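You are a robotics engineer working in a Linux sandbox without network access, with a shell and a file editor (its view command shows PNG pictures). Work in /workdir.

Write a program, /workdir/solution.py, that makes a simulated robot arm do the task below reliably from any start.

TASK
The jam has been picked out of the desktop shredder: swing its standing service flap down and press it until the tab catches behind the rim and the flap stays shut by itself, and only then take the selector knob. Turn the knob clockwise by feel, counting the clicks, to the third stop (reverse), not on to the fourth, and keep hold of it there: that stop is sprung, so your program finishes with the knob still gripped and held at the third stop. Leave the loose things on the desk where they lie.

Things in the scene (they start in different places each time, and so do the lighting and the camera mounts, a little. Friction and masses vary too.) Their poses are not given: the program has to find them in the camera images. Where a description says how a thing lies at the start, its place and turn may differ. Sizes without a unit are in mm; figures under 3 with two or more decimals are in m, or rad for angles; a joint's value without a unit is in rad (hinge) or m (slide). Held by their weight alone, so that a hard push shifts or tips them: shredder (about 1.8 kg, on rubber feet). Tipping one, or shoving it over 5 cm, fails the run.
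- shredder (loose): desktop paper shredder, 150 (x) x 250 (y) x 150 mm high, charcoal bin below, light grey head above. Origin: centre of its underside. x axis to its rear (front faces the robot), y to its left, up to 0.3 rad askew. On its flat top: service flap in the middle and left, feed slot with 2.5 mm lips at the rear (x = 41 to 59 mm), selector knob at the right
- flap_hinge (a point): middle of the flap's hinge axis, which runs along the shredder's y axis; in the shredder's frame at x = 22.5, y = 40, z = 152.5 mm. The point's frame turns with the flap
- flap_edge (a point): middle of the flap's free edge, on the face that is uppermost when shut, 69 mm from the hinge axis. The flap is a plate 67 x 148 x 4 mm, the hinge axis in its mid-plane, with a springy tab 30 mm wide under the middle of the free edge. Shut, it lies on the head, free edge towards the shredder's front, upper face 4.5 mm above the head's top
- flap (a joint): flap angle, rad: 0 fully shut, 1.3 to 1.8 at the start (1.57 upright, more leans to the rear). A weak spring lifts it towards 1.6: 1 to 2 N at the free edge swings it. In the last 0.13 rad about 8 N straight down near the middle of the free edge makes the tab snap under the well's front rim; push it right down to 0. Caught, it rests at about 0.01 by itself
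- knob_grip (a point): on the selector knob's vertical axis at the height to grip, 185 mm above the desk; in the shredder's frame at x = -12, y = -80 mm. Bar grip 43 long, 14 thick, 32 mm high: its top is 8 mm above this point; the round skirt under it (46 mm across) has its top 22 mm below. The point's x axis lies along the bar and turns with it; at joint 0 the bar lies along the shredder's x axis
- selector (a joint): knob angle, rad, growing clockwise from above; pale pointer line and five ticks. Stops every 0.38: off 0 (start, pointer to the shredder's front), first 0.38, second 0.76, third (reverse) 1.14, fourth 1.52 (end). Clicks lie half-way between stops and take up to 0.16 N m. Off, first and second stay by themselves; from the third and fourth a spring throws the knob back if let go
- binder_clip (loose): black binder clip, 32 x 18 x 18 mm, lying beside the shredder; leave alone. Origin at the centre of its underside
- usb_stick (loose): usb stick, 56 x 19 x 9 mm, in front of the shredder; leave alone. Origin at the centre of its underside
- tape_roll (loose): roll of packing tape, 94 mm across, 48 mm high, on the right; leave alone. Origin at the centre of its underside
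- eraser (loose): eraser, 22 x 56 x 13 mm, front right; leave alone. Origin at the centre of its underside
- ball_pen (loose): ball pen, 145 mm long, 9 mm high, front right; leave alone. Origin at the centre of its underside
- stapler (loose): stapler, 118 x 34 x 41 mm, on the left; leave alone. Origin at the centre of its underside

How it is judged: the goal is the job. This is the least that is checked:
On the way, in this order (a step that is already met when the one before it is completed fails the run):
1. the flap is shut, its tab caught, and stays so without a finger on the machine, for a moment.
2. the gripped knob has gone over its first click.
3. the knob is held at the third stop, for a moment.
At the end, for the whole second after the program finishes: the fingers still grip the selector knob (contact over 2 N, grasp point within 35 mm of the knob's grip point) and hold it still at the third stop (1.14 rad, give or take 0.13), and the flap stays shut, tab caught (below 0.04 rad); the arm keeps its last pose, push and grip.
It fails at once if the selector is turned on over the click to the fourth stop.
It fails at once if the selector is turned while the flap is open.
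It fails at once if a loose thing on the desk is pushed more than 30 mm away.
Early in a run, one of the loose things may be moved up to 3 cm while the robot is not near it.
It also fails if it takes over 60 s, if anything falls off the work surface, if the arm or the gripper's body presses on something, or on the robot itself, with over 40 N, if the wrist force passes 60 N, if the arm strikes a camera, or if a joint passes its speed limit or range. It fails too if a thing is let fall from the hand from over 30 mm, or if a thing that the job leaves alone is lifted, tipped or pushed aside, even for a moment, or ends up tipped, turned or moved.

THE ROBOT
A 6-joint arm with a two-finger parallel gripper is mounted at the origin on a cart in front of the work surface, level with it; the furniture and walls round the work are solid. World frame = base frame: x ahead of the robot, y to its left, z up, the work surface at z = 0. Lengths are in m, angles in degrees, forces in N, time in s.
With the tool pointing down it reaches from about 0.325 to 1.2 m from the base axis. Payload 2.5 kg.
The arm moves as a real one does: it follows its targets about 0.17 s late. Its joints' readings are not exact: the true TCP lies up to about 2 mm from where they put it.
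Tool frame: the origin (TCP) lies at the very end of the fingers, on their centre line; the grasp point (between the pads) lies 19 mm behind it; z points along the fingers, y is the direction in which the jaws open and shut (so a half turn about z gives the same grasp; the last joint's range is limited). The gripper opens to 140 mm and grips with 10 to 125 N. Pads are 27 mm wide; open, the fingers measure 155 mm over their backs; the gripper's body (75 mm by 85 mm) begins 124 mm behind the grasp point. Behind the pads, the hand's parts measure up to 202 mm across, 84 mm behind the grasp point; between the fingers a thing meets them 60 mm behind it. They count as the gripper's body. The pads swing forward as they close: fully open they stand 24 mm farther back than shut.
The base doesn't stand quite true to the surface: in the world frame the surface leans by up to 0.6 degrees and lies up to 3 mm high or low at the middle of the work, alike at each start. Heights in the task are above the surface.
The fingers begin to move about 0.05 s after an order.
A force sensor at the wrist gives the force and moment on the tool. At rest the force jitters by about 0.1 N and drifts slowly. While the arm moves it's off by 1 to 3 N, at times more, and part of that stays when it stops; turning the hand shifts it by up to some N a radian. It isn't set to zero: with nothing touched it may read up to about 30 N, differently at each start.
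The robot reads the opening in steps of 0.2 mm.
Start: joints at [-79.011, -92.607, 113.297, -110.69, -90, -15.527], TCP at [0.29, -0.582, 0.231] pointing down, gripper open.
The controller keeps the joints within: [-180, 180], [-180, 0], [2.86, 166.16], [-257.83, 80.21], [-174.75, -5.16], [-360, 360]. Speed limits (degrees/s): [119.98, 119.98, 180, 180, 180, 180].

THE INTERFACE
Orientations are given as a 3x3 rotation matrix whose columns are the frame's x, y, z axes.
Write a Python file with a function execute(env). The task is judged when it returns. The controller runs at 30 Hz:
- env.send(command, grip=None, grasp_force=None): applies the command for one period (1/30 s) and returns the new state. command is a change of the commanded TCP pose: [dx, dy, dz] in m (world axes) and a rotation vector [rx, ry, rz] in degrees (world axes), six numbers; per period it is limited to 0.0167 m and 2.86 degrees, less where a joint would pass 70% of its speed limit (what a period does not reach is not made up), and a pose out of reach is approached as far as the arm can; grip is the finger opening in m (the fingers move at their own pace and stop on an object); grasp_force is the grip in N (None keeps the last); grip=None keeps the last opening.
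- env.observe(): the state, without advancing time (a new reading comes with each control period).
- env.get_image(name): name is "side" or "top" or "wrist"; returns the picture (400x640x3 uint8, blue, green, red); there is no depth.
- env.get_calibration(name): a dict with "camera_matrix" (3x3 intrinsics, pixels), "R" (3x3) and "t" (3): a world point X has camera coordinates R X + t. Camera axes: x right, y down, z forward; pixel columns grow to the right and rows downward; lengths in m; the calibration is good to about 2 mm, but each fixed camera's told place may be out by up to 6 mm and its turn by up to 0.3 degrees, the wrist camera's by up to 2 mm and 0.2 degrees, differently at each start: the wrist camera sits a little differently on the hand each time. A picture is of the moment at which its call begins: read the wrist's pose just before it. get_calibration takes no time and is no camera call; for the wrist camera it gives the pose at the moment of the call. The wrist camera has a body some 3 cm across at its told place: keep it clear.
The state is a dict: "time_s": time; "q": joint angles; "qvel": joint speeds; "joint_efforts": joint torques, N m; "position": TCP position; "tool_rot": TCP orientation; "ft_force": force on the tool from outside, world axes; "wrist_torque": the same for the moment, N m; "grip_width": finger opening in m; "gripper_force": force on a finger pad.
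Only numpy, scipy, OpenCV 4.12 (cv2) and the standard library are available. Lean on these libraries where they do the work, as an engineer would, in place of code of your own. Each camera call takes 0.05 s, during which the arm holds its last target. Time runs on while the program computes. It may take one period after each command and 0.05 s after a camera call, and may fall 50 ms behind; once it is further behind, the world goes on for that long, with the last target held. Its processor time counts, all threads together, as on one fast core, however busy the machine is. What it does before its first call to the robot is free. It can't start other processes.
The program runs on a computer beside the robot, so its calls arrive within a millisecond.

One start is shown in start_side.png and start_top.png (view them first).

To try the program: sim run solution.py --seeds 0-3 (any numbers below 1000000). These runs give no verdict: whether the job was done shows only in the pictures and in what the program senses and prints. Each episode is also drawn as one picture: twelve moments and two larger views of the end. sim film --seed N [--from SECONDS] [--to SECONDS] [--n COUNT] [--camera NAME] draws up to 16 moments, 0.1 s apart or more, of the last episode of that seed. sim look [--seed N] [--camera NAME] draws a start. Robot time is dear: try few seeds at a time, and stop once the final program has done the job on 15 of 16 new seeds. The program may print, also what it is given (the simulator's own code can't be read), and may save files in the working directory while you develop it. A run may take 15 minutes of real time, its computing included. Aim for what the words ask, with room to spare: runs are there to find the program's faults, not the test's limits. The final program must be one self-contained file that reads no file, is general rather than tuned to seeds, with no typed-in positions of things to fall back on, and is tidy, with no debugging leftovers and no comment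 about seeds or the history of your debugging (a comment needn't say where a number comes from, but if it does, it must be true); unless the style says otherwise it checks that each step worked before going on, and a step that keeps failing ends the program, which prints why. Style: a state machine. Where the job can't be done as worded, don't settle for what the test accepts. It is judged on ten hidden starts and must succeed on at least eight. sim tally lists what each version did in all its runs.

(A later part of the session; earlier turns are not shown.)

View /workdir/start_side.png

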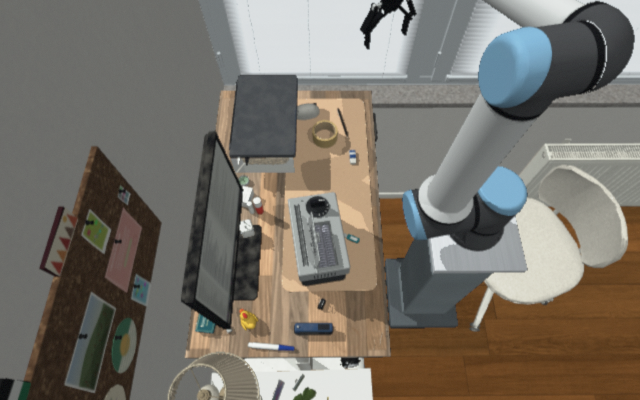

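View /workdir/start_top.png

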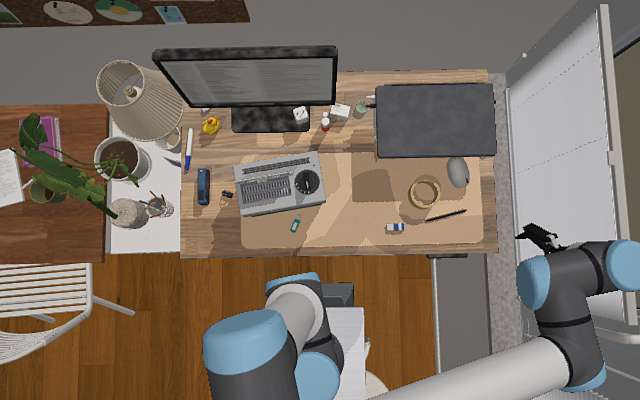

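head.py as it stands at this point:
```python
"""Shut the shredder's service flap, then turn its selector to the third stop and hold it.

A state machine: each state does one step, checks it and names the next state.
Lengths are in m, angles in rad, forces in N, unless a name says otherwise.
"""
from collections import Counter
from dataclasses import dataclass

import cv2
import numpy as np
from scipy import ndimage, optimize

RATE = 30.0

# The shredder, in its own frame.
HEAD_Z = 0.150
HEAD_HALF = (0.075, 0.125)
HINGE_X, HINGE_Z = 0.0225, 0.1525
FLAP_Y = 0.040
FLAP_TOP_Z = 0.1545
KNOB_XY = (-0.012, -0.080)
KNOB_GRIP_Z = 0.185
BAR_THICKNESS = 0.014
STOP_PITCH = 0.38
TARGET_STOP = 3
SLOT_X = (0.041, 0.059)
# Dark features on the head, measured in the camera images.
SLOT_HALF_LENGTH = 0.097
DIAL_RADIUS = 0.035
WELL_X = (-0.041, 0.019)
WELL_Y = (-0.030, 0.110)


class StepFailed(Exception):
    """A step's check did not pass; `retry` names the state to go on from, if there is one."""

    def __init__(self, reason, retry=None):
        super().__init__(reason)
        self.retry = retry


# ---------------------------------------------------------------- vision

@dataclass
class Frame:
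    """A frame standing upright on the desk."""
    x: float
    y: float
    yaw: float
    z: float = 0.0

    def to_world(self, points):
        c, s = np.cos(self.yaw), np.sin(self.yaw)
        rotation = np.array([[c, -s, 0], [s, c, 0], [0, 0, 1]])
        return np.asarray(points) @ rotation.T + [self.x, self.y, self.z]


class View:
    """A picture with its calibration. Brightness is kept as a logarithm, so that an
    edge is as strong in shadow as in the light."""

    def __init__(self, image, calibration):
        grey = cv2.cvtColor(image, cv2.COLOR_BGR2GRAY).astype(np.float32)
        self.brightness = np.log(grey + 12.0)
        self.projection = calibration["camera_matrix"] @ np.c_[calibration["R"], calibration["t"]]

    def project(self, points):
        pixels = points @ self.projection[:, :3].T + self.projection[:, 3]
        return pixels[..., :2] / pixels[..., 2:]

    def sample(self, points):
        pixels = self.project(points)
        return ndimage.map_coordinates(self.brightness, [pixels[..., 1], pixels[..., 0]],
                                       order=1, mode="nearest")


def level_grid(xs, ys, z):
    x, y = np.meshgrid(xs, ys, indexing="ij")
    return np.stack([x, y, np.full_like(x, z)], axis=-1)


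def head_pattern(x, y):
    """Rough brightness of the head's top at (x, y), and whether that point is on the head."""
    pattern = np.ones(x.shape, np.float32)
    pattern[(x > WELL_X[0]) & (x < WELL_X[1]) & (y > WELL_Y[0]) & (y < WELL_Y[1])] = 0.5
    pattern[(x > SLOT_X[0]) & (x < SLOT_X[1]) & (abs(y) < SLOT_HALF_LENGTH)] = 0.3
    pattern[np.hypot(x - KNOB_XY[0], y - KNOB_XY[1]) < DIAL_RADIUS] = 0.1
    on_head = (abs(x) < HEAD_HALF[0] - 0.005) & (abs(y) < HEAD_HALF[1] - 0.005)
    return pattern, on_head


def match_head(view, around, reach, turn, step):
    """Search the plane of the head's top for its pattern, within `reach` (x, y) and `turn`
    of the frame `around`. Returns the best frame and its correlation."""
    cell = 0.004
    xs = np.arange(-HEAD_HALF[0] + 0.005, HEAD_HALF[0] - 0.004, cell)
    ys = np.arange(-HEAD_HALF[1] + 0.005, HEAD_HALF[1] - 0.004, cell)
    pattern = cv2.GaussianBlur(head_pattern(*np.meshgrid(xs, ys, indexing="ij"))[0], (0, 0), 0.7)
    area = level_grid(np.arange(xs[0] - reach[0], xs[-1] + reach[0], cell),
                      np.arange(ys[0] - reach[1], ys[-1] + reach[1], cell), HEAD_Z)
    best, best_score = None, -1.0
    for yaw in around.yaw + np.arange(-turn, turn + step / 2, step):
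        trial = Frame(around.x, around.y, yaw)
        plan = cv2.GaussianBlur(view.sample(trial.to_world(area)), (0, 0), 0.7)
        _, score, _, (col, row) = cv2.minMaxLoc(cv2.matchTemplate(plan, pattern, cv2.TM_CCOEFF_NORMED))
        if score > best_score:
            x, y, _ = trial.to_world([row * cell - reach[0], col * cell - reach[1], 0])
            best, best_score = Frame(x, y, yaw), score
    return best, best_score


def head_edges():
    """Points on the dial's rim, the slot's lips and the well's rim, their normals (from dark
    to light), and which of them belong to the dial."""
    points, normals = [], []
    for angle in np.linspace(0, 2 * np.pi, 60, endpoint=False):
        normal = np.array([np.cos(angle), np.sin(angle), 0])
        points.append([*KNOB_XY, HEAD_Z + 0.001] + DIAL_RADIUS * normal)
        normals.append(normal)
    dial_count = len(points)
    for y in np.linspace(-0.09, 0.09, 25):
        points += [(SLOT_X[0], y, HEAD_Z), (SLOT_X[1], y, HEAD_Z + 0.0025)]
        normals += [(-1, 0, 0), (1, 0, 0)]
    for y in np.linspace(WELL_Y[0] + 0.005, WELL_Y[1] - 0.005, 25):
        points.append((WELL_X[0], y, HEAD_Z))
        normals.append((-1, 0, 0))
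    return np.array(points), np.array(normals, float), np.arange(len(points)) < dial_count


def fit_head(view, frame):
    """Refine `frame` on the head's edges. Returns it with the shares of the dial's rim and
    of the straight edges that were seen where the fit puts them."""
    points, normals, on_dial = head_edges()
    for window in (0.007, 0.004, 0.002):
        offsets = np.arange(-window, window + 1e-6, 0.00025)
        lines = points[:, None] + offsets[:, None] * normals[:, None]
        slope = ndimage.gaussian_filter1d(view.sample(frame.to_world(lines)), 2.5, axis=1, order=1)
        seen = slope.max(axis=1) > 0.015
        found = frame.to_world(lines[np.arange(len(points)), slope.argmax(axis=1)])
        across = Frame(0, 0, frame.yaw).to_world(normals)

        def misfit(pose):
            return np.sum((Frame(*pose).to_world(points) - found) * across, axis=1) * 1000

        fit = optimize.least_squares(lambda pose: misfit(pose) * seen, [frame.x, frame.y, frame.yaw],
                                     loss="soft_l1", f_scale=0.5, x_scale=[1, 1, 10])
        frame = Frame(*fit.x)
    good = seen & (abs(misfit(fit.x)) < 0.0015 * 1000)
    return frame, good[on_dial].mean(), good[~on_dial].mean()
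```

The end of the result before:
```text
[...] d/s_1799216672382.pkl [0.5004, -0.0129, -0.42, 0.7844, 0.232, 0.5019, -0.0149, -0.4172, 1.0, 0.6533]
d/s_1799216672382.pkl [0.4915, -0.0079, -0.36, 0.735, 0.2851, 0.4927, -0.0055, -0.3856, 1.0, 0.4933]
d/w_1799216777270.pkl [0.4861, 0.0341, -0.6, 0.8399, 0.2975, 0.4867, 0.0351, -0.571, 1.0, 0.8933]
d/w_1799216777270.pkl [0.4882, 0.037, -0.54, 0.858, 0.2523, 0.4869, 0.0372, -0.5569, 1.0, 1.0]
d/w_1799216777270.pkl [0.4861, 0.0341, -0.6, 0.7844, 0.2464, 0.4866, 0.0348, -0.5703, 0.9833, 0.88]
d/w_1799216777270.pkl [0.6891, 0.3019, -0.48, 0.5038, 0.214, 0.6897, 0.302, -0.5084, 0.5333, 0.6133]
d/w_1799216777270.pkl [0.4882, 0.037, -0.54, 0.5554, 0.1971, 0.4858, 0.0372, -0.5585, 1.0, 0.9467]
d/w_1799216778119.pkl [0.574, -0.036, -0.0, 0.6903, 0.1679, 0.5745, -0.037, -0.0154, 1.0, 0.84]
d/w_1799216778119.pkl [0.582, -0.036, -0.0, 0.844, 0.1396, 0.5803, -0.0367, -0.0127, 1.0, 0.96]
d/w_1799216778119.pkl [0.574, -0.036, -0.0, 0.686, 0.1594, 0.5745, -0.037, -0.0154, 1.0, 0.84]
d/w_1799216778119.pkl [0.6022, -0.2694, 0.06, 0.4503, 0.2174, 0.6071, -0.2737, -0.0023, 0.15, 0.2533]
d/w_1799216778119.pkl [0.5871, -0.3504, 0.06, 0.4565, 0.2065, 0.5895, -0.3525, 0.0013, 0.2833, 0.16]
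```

```bash
cd /workdir; cat > p2.py <<'E'
import pickle,time
from scipy.spatial.transform import Rotation
class Arm:
    def __init__(s,env):
        s.env=env;s.state=env.observe();s.target=s.state['position'].copy();R=s.state['tool_rot'];s.yaw=np.arctan2(R[1,0],R[0,0]);s.log=[];s.tag=''
    def step(s,d=(0,0,0),turn=0,**k):
        s.target=s.target+d;s.yaw+=turn
        s.state=s.env.send([*d,0,0,np.degrees(turn)],**k);s.log.append((s.tag,s.state,s.target.copy(),s.yaw))
    def wait(s,t,**k):
        for i in range(round(t*30)):s.step(**k)
    def move(s,p,yaw=None,v=.25,**k):
        d=np.array(p)-s.target;a=0 if yaw is None else yaw-s.yaw
        n=int(30*max(.3,1.5*np.linalg.norm(d)/v,1.5*abs(a)/1.2))+1
        u=np.linspace(0,1,n+1)
        for w in np.diff(u*u*(3-2*u)):s.step(d*w,a*w,**k)
    def tare(s):
        s.wait(.35);F=[]
        for i in range(6):s.step();F.append(np.r_[s.state['ft_force'],s.state['wrist_torque']])
        s.zero=np.mean(F,0)
    @property
    def F(s):return s.state['ft_force']-s.zero[:3]
def execute(env):
    a=Arm(env);shots=[]
    def look(n):
        c=env.get_calibration(n);im=env.get_image(n);shots.append((n,im,c));return View(im,c)
    fr,sc=match_head(look('top'),Frame(.55,0,0),(.3,.4),.9,.06);print(fr,sc)
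    a.move(a.target+[.04,.13,.07])
    def hover():
        a.move(fr.to_world([.06,-.03,.27]),fr.yaw-np.pi,v=.35,grip=0.);a.wait(.5)
    hover()
    v=look('wrist');fr,sc=match_head(v,fr,(.05,.05),.18,.03);fr,x,y=fit_head(v,fr);print(fr,sc,x,y)
    def tip(th,r):return fr.to_world([HINGE_X-r*np.cos(th)+.0135,FLAP_Y,HINGE_Z+r*np.sin(th)])
    a.move(fr.to_world([.068,FLAP_Y,.25]),fr.yaw-np.pi)
    a.move(fr.to_world([.068,FLAP_Y,.2]),v=.1);a.tare();a.tag='swing'
    for th in np.linspace(np.pi/2,.35,10):
        p=tip(th,np.interp(th,[.5,1.57],[.06,.048]));n=int(np.linalg.norm(p-a.target)/.05*30)+1;d=(p-a.target)/n
        for i in range(n):a.step(d)
    p=tip(0,.06);p[2]=a.target[2];a.move(p);a.tag='press'
    n=0
    while n<8 and a.target[2]>.143:
        f=a.F[2];n=n+1 if f>14 else 0
        a.step(np.array([0,0,-np.clip((17-f)*.0004,-.01,.006)/30]))
    z=a.state['position'][2];print('z',z,a.F);fr.z=z-FLAP_TOP_Z;a.tag='lift'
    a.move(a.target+[0,0,.004]);a.wait(.4);print(a.F)
    a.move(a.target+[0,0,.06]);hover();v=look('wrist');print(fit_head(v,Frame(fr.x,fr.y,fr.yaw)))
    a.move(fr.to_world([*KNOB_XY,.22]),grip=.045);a.tare();a.tag='down';look('wrist')
    a.move(fr.to_world([*KNOB_XY,.171]),v=.06);a.tare();a.tag='close';look('wrist')
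    def comply():
        f=a.F.copy();f=np.sign(f)*np.maximum(abs(f)-.7,0)
        return np.clip(f*.0005,-.008,.008)/30
    for w in np.r_[np.linspace(.045,.026,10),np.linspace(.026,.008,45)]:a.step(comply(),grip=w,grasp_force=50)
    for i in range(30):a.step(comply(),grip=0.)
    print(a.state['grip_width'],a.state['gripper_force'],a.F,a.target-fr.to_world([*KNOB_XY,.171]));a.tag='turn';look('wrist')
    for i in range(140):a.step(comply(),-1.14/140)
    a.tag='hold'
    for i in range(30):a.step(comply())
    look('wrist');look('top')
    print(a.state['grip_width'],a.state['gripper_force'],a.F,a.target-fr.to_world([*KNOB_XY,.171]))
    pickle.dump((a.log,shots,fr.__dict__),open('d/r_%.3f_%.3f.pkl'%(fr.x,fr.y),'wb'))
E
cat head.py p2.py > p3.py; sim run p3.py --seeds 1; python3 -c "import matplotlib"; ls d
```

```text
seed 1: ran (28.17 s, 0.11 s of it while the program computed)
  peaks (forces smoothed over 0.04 s; joint_speed as a share of its limit): {'wrist_N': 24.86, 'joint_speed': 0.58}
  printed:
    Frame(x=np.float64(0.49651607271762194), y=np.float64(0.0910575066782156), yaw=np.float64(-0.12000000000000077), z=0.0) 0.9074157476425171
    Frame(x=np.float64(0.5015059039221457), y=np.float64(0.0840258287300363), yaw=np.float64(-0.10319859305368358), z=0.0) 0.6951929926872253 1.0 0.88
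    z 0.1498279350966234 [-12.47524377   0.76691096  21.11449898]
    [ 0.26073428 -0.0006466   0.01313216]
    (Frame(x=np.float64(0.501566137916114), y=np.float64(0.08379548739583048), yaw=np.float64(-0.1024753653397642), z=0.0), np.float64(1.0), np.float64(0.6666666666666666))
    0.011679 48.75017166137695 [ 0.38971703 -0.32120223 -0.48596237] [-5.55111512e-17  9.35004792e-04  3.03911584e-04]
    0.011679 48.861220479011536 [-0.74608054 -0.6821597   0.15090547] [-0.00037559  0.00034936  0.00035228]
seed 1 drawn, picture: /workdir/pics/film_5_1.png
1 run
a.png
b.png
c.png
r_0.502_0.084.pkl
s_1799216672216.pkl
s_1799216672382.pkl
w_1799216777270.pkl
w_1799216778119.pkl
Traceback (most recent call last):
  File "<string>", line 1, in <module>
    import matplotlib
ModuleNotFoundError: No module named 'matplotlib'
```

```bash
cd /workdir; cat > pl.py <<'E'
import numpy as np,cv2,pickle,sys
def plot(ys,name,w=1300,h=230):
    im=np.full((h,w,3),255,np.uint8);ys=np.array(ys,float).reshape(len(ys),-1);lo,hi=ys.min(),ys.max()+1e-9
    for v in np.linspace(lo,hi,5):
        r=int(h-12-(v-lo)/(hi-lo)*(h-30));cv2.line(im,(0,r),(w,r),(220,220,220));cv2.putText(im,'%.3f'%v,(0,r),0,.4,(0,0,0))
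    for k in range(ys.shape[1]):
        p=np.c_[np.linspace(60,w-5,len(ys)),h-12-(ys[:,k]-lo)/(hi-lo)*(h-30)].astype(np.int32);cv2.polylines(im,[p],False,[(0,0,255),(0,150,0),(255,0,0)][k%3])
    cv2.putText(im,name+' n=%d'%len(ys),(w//2,14),0,.5,(0,0,0));return im
if __name__=='__main__':
    log,shots,fr=pickle.load(open(sys.argv[1],'rb'))
    A=[l for l in log if l[0] in('swing','press')];B=[l for l in log if l[0] in('close','turn','hold')]
    g=lambda L,k:np.array([l[1][k] for l in L])
    R=g(B,'tool_rot');yaw=np.unwrap(np.arctan2(R[:,1,0],R[:,0,0]))
    cv2.imwrite('d/a.png',np.vstack([plot(g(A,'ft_force')-g(A,'ft_force')[0],'F flap'),plot(g(A,'position')[:,2],'z'),plot(g(B,'ft_force')-g(B,'ft_force')[0],'F knob'),plot(g(B,'wrist_torque')[:,2]-g(B,'wrist_torque')[0,2],'Mz'),plot(yaw[0]-yaw,'ang'),plot(g(B,'grip_width'),'w')]))
    s=[x[1] for x in shots[1:7]];cv2.imwrite('d/b.png',np.vstack([np.hstack(s[i:i+2]) for i in(0,2,4)]))
E
python3 pl.py d/r_0.502_0.084.pkl
```

View /workdir/d/a.png

View /workdir/d/b.png

View /workdir/pics/film_5_1.png

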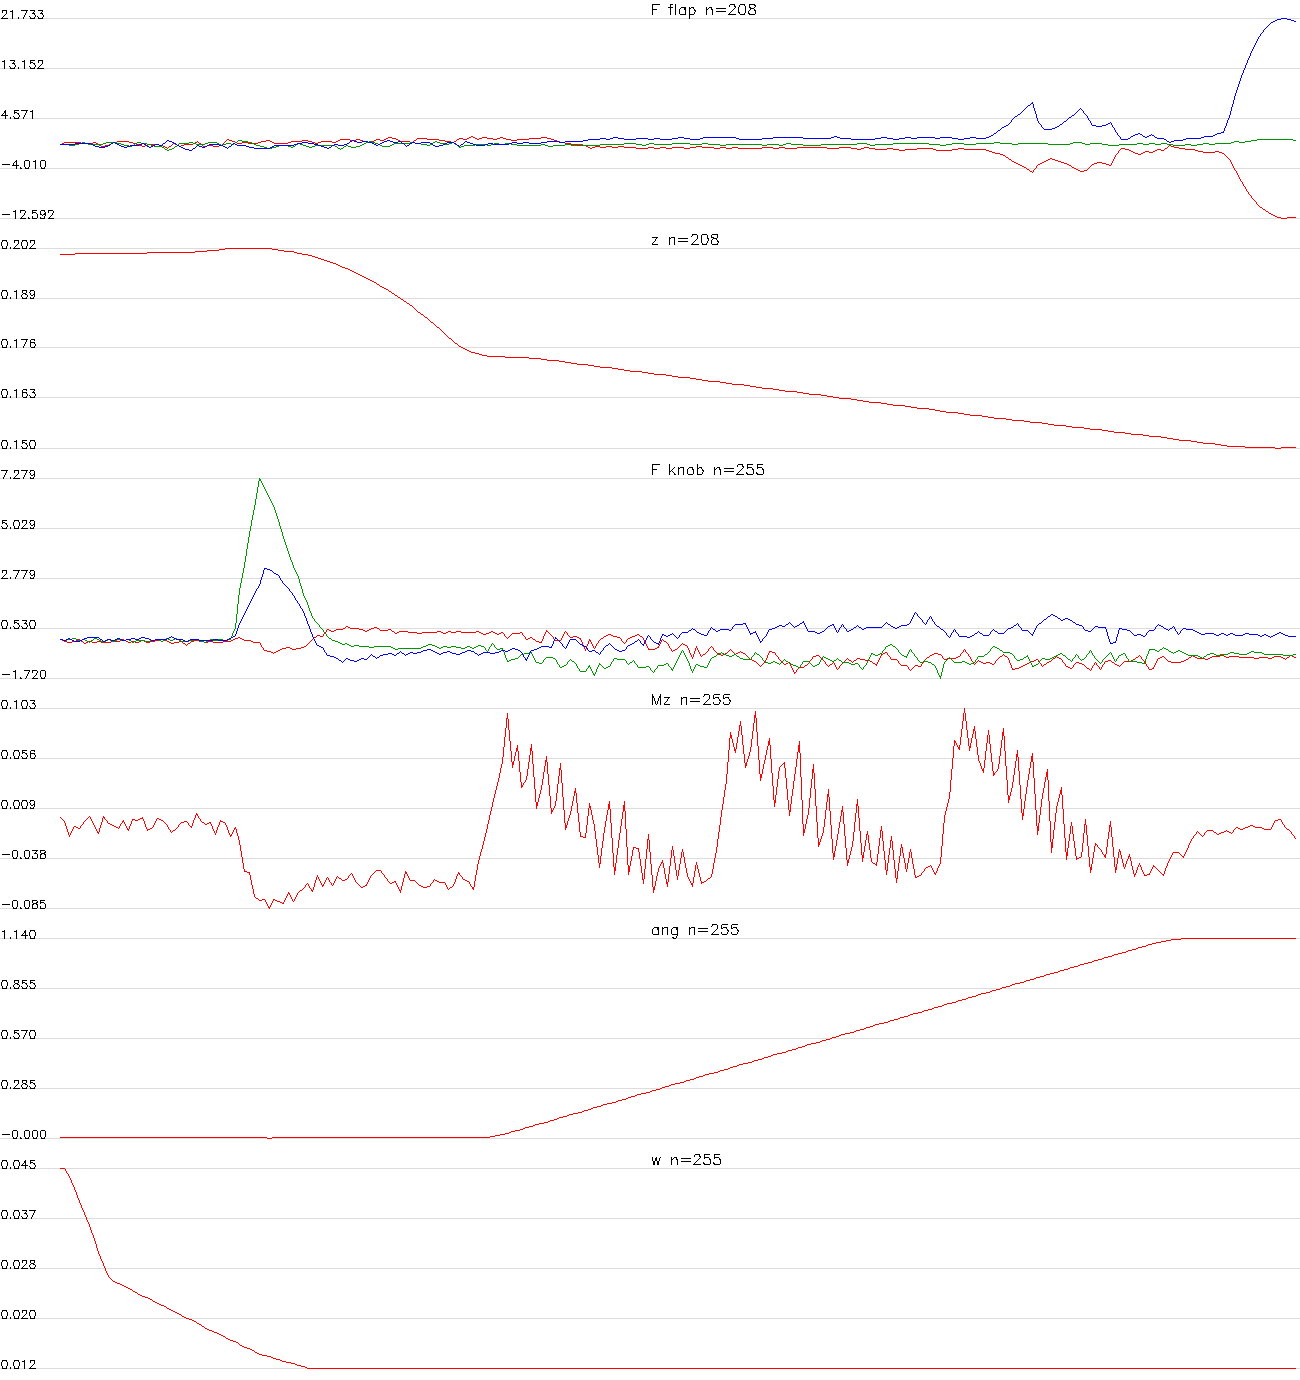

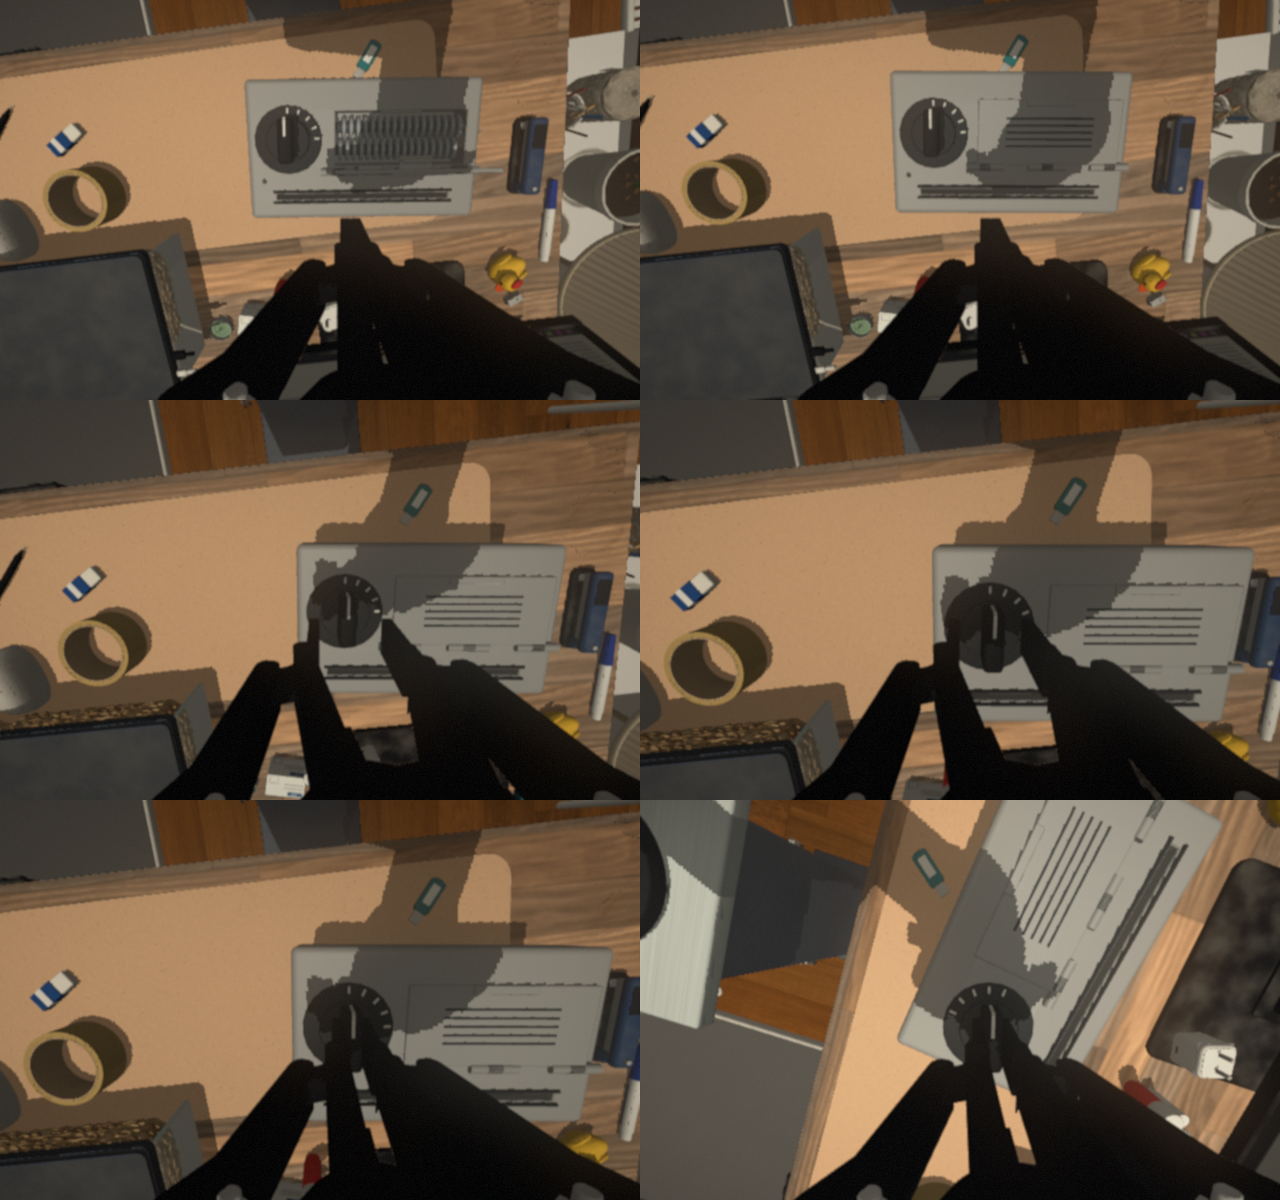

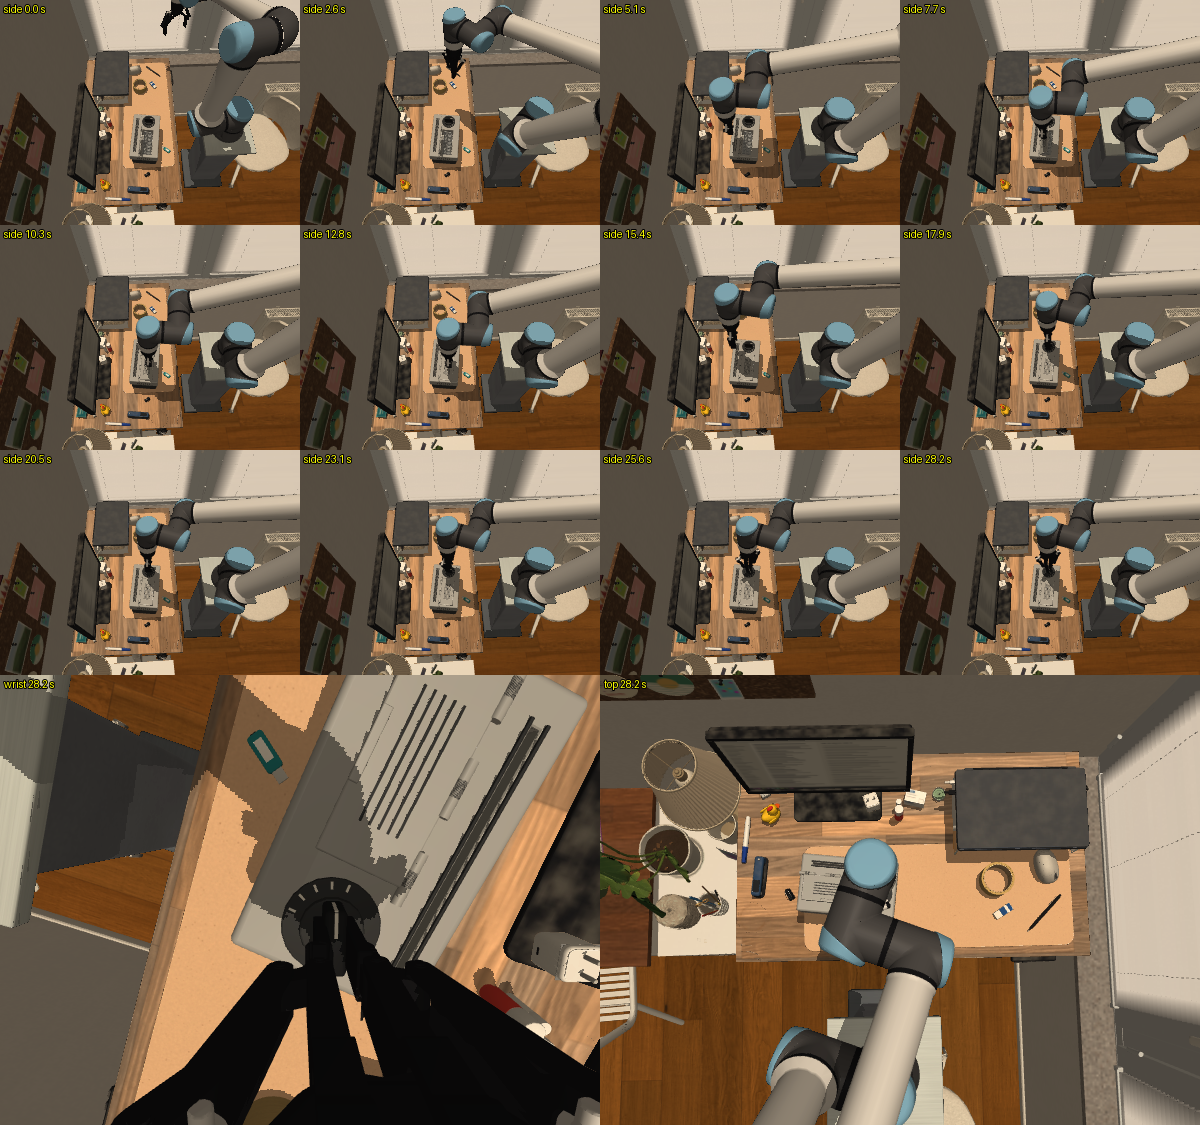

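```bash
cd /workdir; cat > solution.py <<'E'
"""Shut the shredder's service flap, then turn its selector to the third stop and hold it there.

The job is a state machine: each state does one step, checks it and returns the next state.
Lengths are in m, angles in rad, forces in N, torques in N m and times in s.
"""
from collections import Counter, deque
from dataclasses import dataclass, replace

import cv2
import numpy as np
from scipy import ndimage, optimize

PERIOD = 1 / 30
MAX_FAILURES = 3            # of one state
TIME_LIMIT = 52.0           # no step is tried again after this

# The shredder, in its own frame.
HEAD_Z = 0.150
HEAD_HALF = (0.075, 0.125)
HINGE_X, HINGE_Z = 0.0225, 0.1525
FLAP_Y = 0.040
FLAP_TOP_Z = 0.1545
SLOT_X = (0.041, 0.059)
KNOB_XY = (-0.012, -0.080)
BAR_THICKNESS = 0.014
STOP_PITCH = 0.38
TARGET_STOP = 3
# Dark features of the head, as measured in camera pictures.
SLOT_HALF_LENGTH = 0.097
DIAL_RADIUS = 0.035
WELL_X = (-0.041, 0.019)
WELL_Y = (-0.030, 0.110)

# Places for the fingertips, in the shredder's frame.
HOVER_Z = 0.27
FLAP_VIEWPOINT = (0.055, 0.010, HOVER_Z)
KNOB_VIEWPOINT = (0.045, -0.056, HOVER_Z)
BEHIND_FLAP_X = 0.065
ABOVE_KNOB_Z = 0.215
GRIP_Z = 0.171              # 8 mm above the knob's skirt

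PAD_HALF_WIDTH = 0.0135
SWING_RADIUS = 0.048        # from the hinge to where the fingers meet the standing flap
PRESS_RADIUS = 0.061        # the same for pressing it home
HOME_FORCE = 12.0           # on the shut flap
MAX_PRESS_FORCE = 24.0      # on a tab that has not yet snapped
KNOB_OPENING = 0.045
GRIP_FORCE = 50.0


class StepFailed(Exception):
    """The check of a step did not pass."""


# ------------------------------------------------------------------ vision

@dataclass
class Frame:
    """A frame standing upright on the desk."""
    x: float
    y: float
    yaw: float
    z: float = 0.0

    def to_world(self, points):
        c, s = np.cos(self.yaw), np.sin(self.yaw)
        rotation = np.array([[c, -s, 0], [s, c, 0], [0, 0, 1]])
        return np.asarray(points) @ rotation.T + [self.x, self.y, self.z]


class View:
    """A picture with its calibration. Brightness is kept as a logarithm, so that an edge is
    about as strong in shadow as in the light."""

    def __init__(self, env, camera):
        calibration = env.get_calibration(camera)
        grey = cv2.cvtColor(env.get_image(camera), cv2.COLOR_BGR2GRAY)
        self.brightness = np.log(grey.astype(np.float32) + 12)
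        self.projection = calibration["camera_matrix"] @ np.c_[calibration["R"], calibration["t"]]

    def sample(self, points):
        """Brightness at an array of world points."""
        u, v, depth = np.moveaxis(points @ self.projection[:, :3].T + self.projection[:, 3], -1, 0)
        return ndimage.map_coordinates(self.brightness, [v / depth, u / depth], order=1, mode="nearest")


def head_grid(xs, ys):
    x, y = np.meshgrid(xs, ys, indexing="ij")
    return np.stack([x, y, np.full_like(x, HEAD_Z)], axis=-1)


def head_pattern(grid, flap_open):
    """Rough brightness of the head's top at the points of a grid."""
    x, y = grid[..., 0], grid[..., 1]
    pattern = np.ones(x.shape, np.float32)
    if flap_open:
        pattern[(x > WELL_X[0]) & (x < WELL_X[1]) & (y > WELL_Y[0]) & (y < WELL_Y[1])] = 0.5
    pattern[(x > SLOT_X[0]) & (x < SLOT_X[1]) & (abs(y) < SLOT_HALF_LENGTH)] = 0.3
    pattern[np.hypot(x - KNOB_XY[0], y - KNOB_XY[1]) < DIAL_RADIUS] = 0.1
    return pattern


def match_head(view, around, reach, turn, flap_open):
    """Search for the head's pattern within `reach` (x, y) and `turn` of the frame `around`.
    Returns the best correlation and its frame."""
    cell = 0.004
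    xs, ys = (np.arange(-half + 0.005, half - 0.004, cell) for half in HEAD_HALF)
    pattern = cv2.GaussianBlur(head_pattern(head_grid(xs, ys), flap_open), (0, 0), 0.7)
    area = head_grid(np.arange(xs[0] - reach[0], xs[-1] + reach[0], cell),
                     np.arange(ys[0] - reach[1], ys[-1] + reach[1], cell))
    matches = []
    for yaw in around.yaw + np.arange(-turn, turn + 0.01, 0.05):
        trial = replace(around, yaw=yaw)
        plan = cv2.GaussianBlur(view.sample(trial.to_world(area)), (0, 0), 0.7)
        _, score, _, (col, row) = cv2.minMaxLoc(cv2.matchTemplate(plan, pattern, cv2.TM_CCOEFF_NORMED))
        x, y, _ = trial.to_world([row * cell - reach[0], col * cell - reach[1], 0])
        matches.append((score, replace(trial, x=x, y=y)))
    return max(matches, key=lambda match: match[0])


def head_edges():
    """Points on the dial's rim and the slot's lips, their normals (from dark to light), and
    which of them belong to the dial."""
    angles = np.linspace(0, 2 * np.pi, 60, endpoint=False)
    radial = np.c_[np.cos(angles), np.sin(angles), np.zeros_like(angles)]
    points = list([*KNOB_XY, HEAD_Z + 0.001] + DIAL_RADIUS * radial)
    normals = list(radial)
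    for y in np.linspace(-0.09, 0.09, 25):
        points += [(SLOT_X[0], y, HEAD_Z), (SLOT_X[1], y, HEAD_Z + 0.0025)]
        normals += [(-1, 0, 0), (1, 0, 0)]
    return np.array(points), np.array(normals), np.arange(len(points)) < len(angles)


def fit_head(view, frame):
    """Refine `frame` on the head's edges. Returns it with the shares of the dial's rim and of
    the slot's lips that were seen within 2 mm of where the fit puts them."""
    points, normals, on_dial = head_edges()
    for window in (0.007, 0.004, 0.003):
        offsets = np.arange(-window, window + 1e-6, 0.00025)
        lines = frame.to_world(points[:, None] + offsets[:, None] * normals[:, None])
        slope = ndimage.gaussian_filter1d(view.sample(lines), 2.5, axis=1, order=1)
        seen = slope.max(axis=1) > 0.015
        found = lines[np.arange(len(points)), slope.argmax(axis=1)]
        across = Frame(0, 0, frame.yaw).to_world(normals)

        def misfit_mm(pose):
            return 1000 * seen * np.sum((Frame(*pose).to_world(points) - found) * across, axis=1)

        fit = optimize.least_squares(misfit_mm, [frame.x, frame.y, frame.yaw],
                                     loss="soft_l1", f_scale=0.5, x_scale=[1, 1, 10])
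        frame = Frame(*fit.x, frame.z)
    good = seen & (abs(fit.fun) < 2)
    return frame, good[on_dial].mean(), good[~on_dial].mean()


def cutters_visible(view, frame):
    """The open well shows a row of cutter discs; the shut flap is even along that row."""
    grid = head_grid(np.arange(WELL_X[0] + 0.004, WELL_X[0] + 0.025, 0.001),
                     np.arange(WELL_Y[0] + 0.010, WELL_Y[1] - 0.010, 0.001))
    plan = view.sample(frame.to_world(grid))
    ripple = np.median(abs(plan[:, 3:] - plan[:, :-3]))
    return ripple > 0.06


# ------------------------------------------------------------------ arm

class Arm:
    """Moves the hand, which always points down, and keeps track of its commanded pose."""

    def __init__(self, env):
        self.env = env
        self.state = env.observe()
        self.target = np.array(self.state["position"])
        self.target_yaw = np.arctan2(self.state["tool_rot"][1][0], self.state["tool_rot"][0][0])
        self.force_zero = np.array(self.state["ft_force"])

    @property
    def force(self):
        return self.state["ft_force"] - self.force_zero

    @property
    def yaw(self):
        x_axis = np.asarray(self.state["tool_rot"])[:, 0]
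        behind = np.angle(complex(x_axis[0], x_axis[1]) * np.exp(-1j * self.target_yaw))
        return self.target_yaw + behind

    def step(self, shift=(0.0, 0.0, 0.0), turn=0.0, **grip):
        self.target = self.target + shift
        self.target_yaw += turn
        self.state = self.env.send([*shift, 0.0, 0.0, np.degrees(turn)], **grip)

    def wait(self, duration, **grip):
        for _ in range(round(duration / PERIOD)):
            self.step(**grip)

    def settle(self):
        """Come to rest, touching nothing, and take the force reading as zero."""
        self.wait(0.4)
        readings = []
        for _ in range(6):
            self.step()
            readings.append(self.state["ft_force"])
        self.force_zero = np.mean(readings, axis=0)

    def move(self, position, yaw=None, speed=0.25, max_force=15.0, **grip):
        """Go in a straight line, starting and stopping gently; give up on meeting something."""
        shift = position - self.target
        turn = 0.0 if yaw is None else yaw - self.target_yaw
        duration = max(0.3, 1.5 * np.linalg.norm(shift) / speed, 1.5 * abs(turn) / 1.2)
        u = np.linspace(0, 1, round(duration / PERIOD) + 1)
        for share in np.diff(u * u * (3 - 2 * u)):
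            self.step(shift * share, turn * share, **grip)
            self.guard(max_force)

    def glide(self, position, speed, max_force):
        """Go in a straight line at a steady speed, as one piece of a longer path."""
        shift = position - self.target
        steps = int(np.ceil(np.linalg.norm(shift) / speed / PERIOD))
        for _ in range(steps):
            self.step(shift / steps)
            self.guard(max_force)

    def guard(self, max_force):
        force = np.linalg.norm(self.force)
        if force > max_force:
            self.step(self.state["position"] - self.target)
            raise StepFailed(f"the hand met something ({force:.0f} N)")

    def give_way(self):
        """The shift for one period that yields to the force on the hand."""
        excess = np.sign(self.force) * np.maximum(abs(self.force) - 0.8, 0)
        return np.clip(0.0005 * excess, -0.008, 0.008) * PERIOD


class ClickCounter:
    """Follows the knob's resisting torque, which is a saw tooth: it jumps up at the far flank
    of each stop and sinks away as the knob goes over the next click."""

    RISE = 0.04
    FALL = 0.05

    def __init__(self):
        self.recent = deque(maxlen=6)
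        self.clicks = 0
        self.in_stop = True     # the last thing felt was a stop's flank, not a click
        self.extreme = -np.inf

    def update(self, torque):
        self.recent.append(torque)
        if len(self.recent) < self.recent.maxlen:
            return
        torque = np.mean(self.recent)
        if self.in_stop:
            self.extreme = max(self.extreme, torque)
            if torque < self.extreme - self.FALL:
                self.clicks += 1
                self.in_stop, self.extreme = False, torque
        else:
            self.extreme = min(self.extreme, torque)
            if torque > self.extreme + self.RISE:
                self.in_stop, self.extreme = True, torque


# ------------------------------------------------------------------ the job

class Job:
    """The states. Each returns the next one (None at the end) or raises StepFailed."""

    def __init__(self, env):
        self.env = env
        self.arm = Arm(env)
        self.shredder = None
        self.stop_angle = None

    def run(self):
        recovery = {
            self.find_shredder: self.find_shredder,
            self.survey_flap: self.clear_view,
            self.reach_behind_flap: self.leave_flap,
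            self.swing_flap: self.leave_flap,
            self.press_flap: self.leave_flap,
            self.check_flap: self.survey_flap,
            self.survey_knob: self.survey_knob,
            self.reach_knob: self.leave_knob,
            self.grip_knob: self.leave_knob,
            self.turn_knob: self.turn_back,
            self.hold_knob: self.turn_back,
        }
        failures = Counter()
        state = self.leave_start
        while state is not None:
            try:
                state = state()
            except StepFailed as reason:
                failures[state] += 1
                print(f"{state.__name__} failed: {reason}")
                if (state not in recovery or failures[state] >= MAX_FAILURES
                        or self.arm.state["time_s"] > TIME_LIMIT):
                    print(f"Giving up at {state.__name__}: the job is not done.")
                    return
                state = recovery[state]

    @property
    def hand_yaw(self):
        """The jaws shut across the knob's bar at off; the wrist camera is on the robot's side."""
        return self.shredder.yaw - np.pi

    @property
    def knob_angle(self):
        """How far the hand is turned clockwise from the knob's off position."""
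        return self.hand_yaw - self.arm.yaw

    def locate(self, viewpoint, flap_open):
        """Measure the shredder's pose with the wrist camera; look again if it was far off."""
        for _ in range(3):
            self.arm.move(self.shredder.to_world(viewpoint), self.hand_yaw, speed=0.35, grip=0.0)
            self.arm.settle()
            view = View(self.env, "wrist")
            _, rough = match_head(view, self.shredder, (0.052, 0.052), 0.2, flap_open)
            fitted, dial, slot = fit_head(view, rough)
            if dial < 0.7 or slot < 0.5:
                raise StepFailed(f"the head is not clear to the wrist camera (dial {dial:.0%}, slot {slot:.0%})")
            moved = np.hypot(fitted.x - self.shredder.x, fitted.y - self.shredder.y)
            self.shredder = fitted
            if moved < 0.015:
                return
        raise StepFailed("the shredder's measured place does not settle")

    def rise(self, **grip):
        """Lift the hand straight up to the height from which it looks."""
        above = [*self.arm.target[:2], self.shredder.z + HOVER_Z]
        self.arm.move(np.array(above), speed=0.2, max_force=45.0, **grip)

    def on_flap(self, angle, radius):
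        """The TCP position that puts the fingertips' front edge on the flap."""
        return self.shredder.to_world([HINGE_X - radius * np.cos(angle) + PAD_HALF_WIDTH, FLAP_Y,
                                       HINGE_Z + radius * np.sin(angle)])

    def turn_to(self, angle, rate):
        """Turn the gripped knob to an angle, yielding to side forces."""
        turn = self.hand_yaw - angle - self.arm.target_yaw
        steps = int(np.ceil(abs(turn) / rate / PERIOD))
        for _ in range(steps):
            self.arm.step(self.arm.give_way(), turn / steps)

    def check_grip(self):
        width, force = self.arm.state["grip_width"], self.arm.state["gripper_force"]
        if abs(width - BAR_THICKNESS) > 0.005 or force < GRIP_FORCE / 3:
            raise StepFailed(f"the bar is not in the grip ({width * 1000:.1f} mm, {force:.0f} N)")

    # States, in the order of the job.

    def leave_start(self):
        """Draw the hand away from the window before it turns."""
        self.arm.move(self.arm.target + [0.04, 0.13, 0.07], grip=0.0)
        return self.find_shredder

    def find_shredder(self):
        """Search the whole desk in front of the robot in both fixed cameras' pictures."""
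        views = [View(self.env, camera) for camera in ("top", "side")]
        matches = [match_head(view, Frame(0.55, 0.0, 0.0), (0.25, 0.4), 0.9, True) for view in views]
        score, self.shredder = max(matches, key=lambda match: match[0])
        if score < 0.55:
            raise StepFailed(f"no shredder in the fixed cameras' pictures (best match {score:.2f})")
        return self.survey_flap

    def survey_flap(self):
        self.locate(FLAP_VIEWPOINT, flap_open=True)
        return self.reach_behind_flap

    def reach_behind_flap(self):
        self.arm.move(self.shredder.to_world([BEHIND_FLAP_X, FLAP_Y, HOVER_Z - 0.025]), self.hand_yaw)
        self.arm.move(self.shredder.to_world([BEHIND_FLAP_X, FLAP_Y, HINGE_Z + SWING_RADIUS]),
                      speed=0.06, max_force=6.0)
        self.arm.settle()
        return self.swing_flap

    def swing_flap(self):
        """Push the flap along its arc with the shut fingers, to just short of the tab's catch."""
        for angle in np.linspace(np.pi / 2, 0.35, 10):
            radius = np.interp(angle, [0.5, np.pi / 2], [PRESS_RADIUS, SWING_RADIUS])
            self.arm.glide(self.on_flap(angle, radius), speed=0.05, max_force=10.0)
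        self.arm.move(np.r_[self.on_flap(0.0, PRESS_RADIUS)[:2], self.arm.target[2]], max_force=10.0)
        return self.press_flap

    def press_flap(self):
        """Press straight down. The tab resists, gives way, and some mm on the flap is home."""
        arm = self.arm
        tab_z, snapped, pressed = None, False, 0
        deadline = arm.state["time_s"] + 10.0
        while pressed < 8:
            push, z = arm.force[2], arm.state["position"][2]
            if tab_z is None and push > 3.0:
                tab_z = z
            snapped = tab_z is not None and tab_z - z > 0.004
            wanted = HOME_FORCE if snapped else MAX_PRESS_FORCE
            pressed = pressed + 1 if push > wanted - 2.0 else 0
            shift = arm.give_way()
            shift[2] = -np.clip(0.0004 * (wanted - push), -0.01, 0.006) * PERIOD
            arm.step(shift)
            if z < self.shredder.z + FLAP_TOP_Z - 0.012 or arm.state["time_s"] > deadline:
                raise StepFailed("the flap did not come to a stop under the fingers")
        if not snapped:
            raise StepFailed("the tab was not felt to snap")
        self.shredder.z = arm.state["position"][2] - FLAP_TOP_Z
        return self.check_flap

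    def check_flap(self):
        """Take the fingers off the machine and see that the flap stays down."""
        self.rise()
        self.arm.move(self.shredder.to_world(KNOB_VIEWPOINT))
        self.arm.wait(0.6)
        if cutters_visible(View(self.env, "wrist"), self.shredder):
            raise StepFailed("the flap has sprung open again")
        return self.survey_knob

    def survey_knob(self):
        self.locate(KNOB_VIEWPOINT, flap_open=False)
        return self.reach_knob

    def reach_knob(self):
        self.arm.move(self.shredder.to_world([*KNOB_XY, ABOVE_KNOB_Z]), self.hand_yaw, grip=KNOB_OPENING)
        self.arm.wait(0.3)
        self.arm.move(self.shredder.to_world([*KNOB_XY, GRIP_Z]), speed=0.05, max_force=6.0)
        self.arm.settle()
        return self.grip_knob

    def grip_knob(self):
        """Close slowly, and let the first finger to touch draw the hand onto the bar's middle."""
        arm = self.arm
        opening = KNOB_OPENING
        deadline = arm.state["time_s"] + 6.0
        while opening > BAR_THICKNESS - 0.006:
            if np.linalg.norm(arm.force[:2]) < 2.5:
                opening -= (0.05 if opening > BAR_THICKNESS + 0.012 else 0.009) * PERIOD
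            arm.step(arm.give_way(), grip=opening, grasp_force=GRIP_FORCE)
            if arm.state["time_s"] > deadline:
                raise StepFailed("the hand does not centre on the bar")
        for _ in range(20):
            arm.step(arm.give_way(), grip=0.0)
        self.check_grip()
        return self.turn_knob

    def turn_knob(self):
        """Turn clockwise, counting clicks, until the flank of the wanted stop is felt. The
        hand's angle is only a cross-check, and a limit that keeps it off the next click."""
        arm = self.arm
        counter = ClickCounter()
        nominal = TARGET_STOP * STOP_PITCH
        while not (counter.clicks == TARGET_STOP and counter.in_stop):
            commanded = self.hand_yaw - arm.target_yaw
            if commanded > nominal + 0.11:
                raise StepFailed(f"felt {counter.clicks} clicks and no stop by {commanded:.2f} rad")
            rate = 0.24 if commanded < nominal - 0.08 else 0.10
            arm.step(arm.give_way(), -rate * PERIOD)
            arm.guard(20.0)
            self.check_grip()
            counter.update(arm.state["wrist_torque"][2])
        self.stop_angle = self.knob_angle - 0.02     # the flank is felt a little past the stop
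        if abs(self.stop_angle - nominal) > 0.08:
            raise StepFailed(f"the stop was felt at {self.stop_angle:.2f} rad, not near {nominal:.2f}")
        return self.hold_knob

    def hold_knob(self):
        """Ease back into the stop, let the side forces die away and keep still."""
        self.turn_to(self.stop_angle, rate=0.15)
        for _ in range(15):
            self.arm.step(self.arm.give_way())
        self.arm.wait(1.0)
        self.check_grip()
        print(f"Done: flap latched, {TARGET_STOP} clicks counted, knob held at {self.knob_angle:.2f} rad.")
        return None

    # States that back out of a failed step.

    def clear_view(self):
        """Take the arm aside, out of the fixed cameras' way."""
        self.arm.move(self.shredder.to_world([0.0, 0.0, HOVER_Z]) + [-0.05, -0.3, 0.03], speed=0.35)
        self.arm.wait(0.3)
        return self.find_shredder

    def leave_flap(self):
        self.rise()
        return self.survey_flap

    def turn_back(self):
        self.turn_to(0.0, rate=0.6)
        self.arm.wait(0.3)
        return self.leave_knob

    def leave_knob(self):
        self.arm.wait(0.5, grip=KNOB_OPENING)
        self.rise()
        return self.survey_knob


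def execute(env):
    Job(env).run()
E
cat > dbg_tail.py <<'E'

import pickle
def execute(env):
    log=[];shots=[];tag=['']
    job=Job(env)
    st=Arm.step
    def step(s,*a,**k):
        st(s,*a,**k);log.append((tag[0],s.state,s.target.copy(),s.target_yaw,s.force.copy()))
    Arm.step=step
    class E:
        def __getattr__(s,n):return getattr(env,n)
        def get_image(s,n):
            c=env.get_calibration(n);im=env.get_image(n);shots.append((n,im,c,tag[0]));return im
    job.env=E()
    def wrap(n):
        f=getattr(job,n)
        def g():
            tag[0]=n;return f()
        g.__name__=n;setattr(job,n,g)
    for n in 'find_shredder survey_flap reach_behind_flap swing_flap press_flap check_flap survey_knob reach_knob grip_knob turn_knob hold_knob'.split():wrap(n)
    fh=fit_head
    def fh2(v,f):
        r=fh(v,f);print('fit',np.round([r[0].x,r[0].y,r[0].yaw,r[0].z,r[1],r[2]],4).tolist());return r
    globals()['fit_head']=fh2
    job.run()
    tag[0]='end';job.env.get_image('wrist')
    for n in('swing_flap','press_flap','grip_knob','turn_knob'):
        F=np.array([l[4] for l in log if l[0]==n])
        if len(F):print(n,'lat %.1f z %.1f'%(np.linalg.norm(F[:,:2],axis=1).max(),abs(F[:,2]).max()),end='; ')
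    fr=job.shredder;print('off',np.round((job.arm.target-fr.to_world([*KNOB_XY,GRIP_Z]))*1000,1))
    pickle.dump((log,shots,dict(fr.__dict__)),open('d/q_%.3f_%.3f.pkl'%(fr.x,fr.y),'wb'))
E
cat solution.py dbg_tail.py > dbg.py; sim run dbg.py --seeds 2-5
```

```text
seed 2: ran (30.97 s, 0.37 s of it while the program computed)
  peaks (forces smoothed over 0.04 s; joint_speed as a share of its limit): {'wrist_N': 15.01, 'joint_speed': 0.59}
  printed:
    fit [0.5181, 0.0052, 0.0957, 0.0, 1.0, 0.8]
    fit [0.5187, 0.0045, 0.0891, -0.0039, 1.0, 0.7]
    Done: flap latched, 3 clicks counted, knob held at 1.12 rad.
    swing_flap lat 1.5 z 0.7; press_flap lat 6.9 z 13.8; grip_knob lat 3.5 z 2.6; turn_knob lat 2.7 z 1.2; off [-0.6 -2.   0.3]
seed 3: ran (30.92 s, 0.26 s of it while the program computed)
  peaks (forces smoothed over 0.04 s; joint_speed as a share of its limit): {'wrist_N': 15.28, 'joint_speed': 0.55}
  printed:
    fit [0.4977, 0.0055, -0.1982, 0.0, 1.0, 0.78]
    fit [0.4982, 0.005, -0.2064, -0.004, 1.0, 0.74]
    Done: flap latched, 3 clicks counted, knob held at 1.12 rad.
    swing_flap lat 1.7 z 0.9; press_flap lat 7.2 z 13.6; grip_knob lat 1.3 z 2.5; turn_knob lat 1.7 z 0.8; off [-0.2 -0.2  0.3]
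seed 4: ran (30.57 s, 0.17 s of it while the program computed)
  peaks (forces smoothed over 0.04 s; joint_speed as a share of its limit): {'wrist_N': 14.17, 'joint_speed': 0.57}
  printed:
    fit [0.581, -0.0383, 0.0005, 0.0, 1.0, 0.78]
    fit [0.5812, -0.039, -0.0038, -0.0033, 1.0, 0.94]
    Done: flap latched, 3 clicks counted, knob held at 1.13 rad.
    swing_flap lat 1.9 z 0.8; press_flap lat 6.4 z 13.2; grip_knob lat 1.1 z 2.5; turn_knob lat 1.6 z 0.8; off [ 0.1 -0.1  0.2]
seed 5: stopped at 60.00 s: out of time (60.0 s, 0.29 s of it while the program computed)
  peaks (forces smoothed over 0.04 s; joint_speed as a share of its limit): {'wrist_N': 15.16, 'joint_speed': 0.53}
  printed:
    fit [0.4871, 0.038, -0.5543, 0.0, 1.0, 0.66]
    fit [0.4873, 0.0369, -0.5608, -0.0042, 1.0, 0.78]
    turn_knob failed: felt 0 clicks and no stop by 1.25 rad
    fit [0.4873, 0.0371, -0.5608, -0.0042, 1.0, 0.86]
    turn_knob failed: felt 0 clicks and no stop by 1.25 rad
    fit [0.4873, 0.0371, -0.5613, -0.0042, 1.0, 0.98]
seed 2 drawn, picture: /workdir/pics/film_9_2.png
seed 3 drawn, picture: /workdir/pics/film_9_3.png
seed 4 drawn, picture: /workdir/pics/film_9_4.png
seed 5 drawn, picture: /workdir/pics/film_9_5.png
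4 run
```

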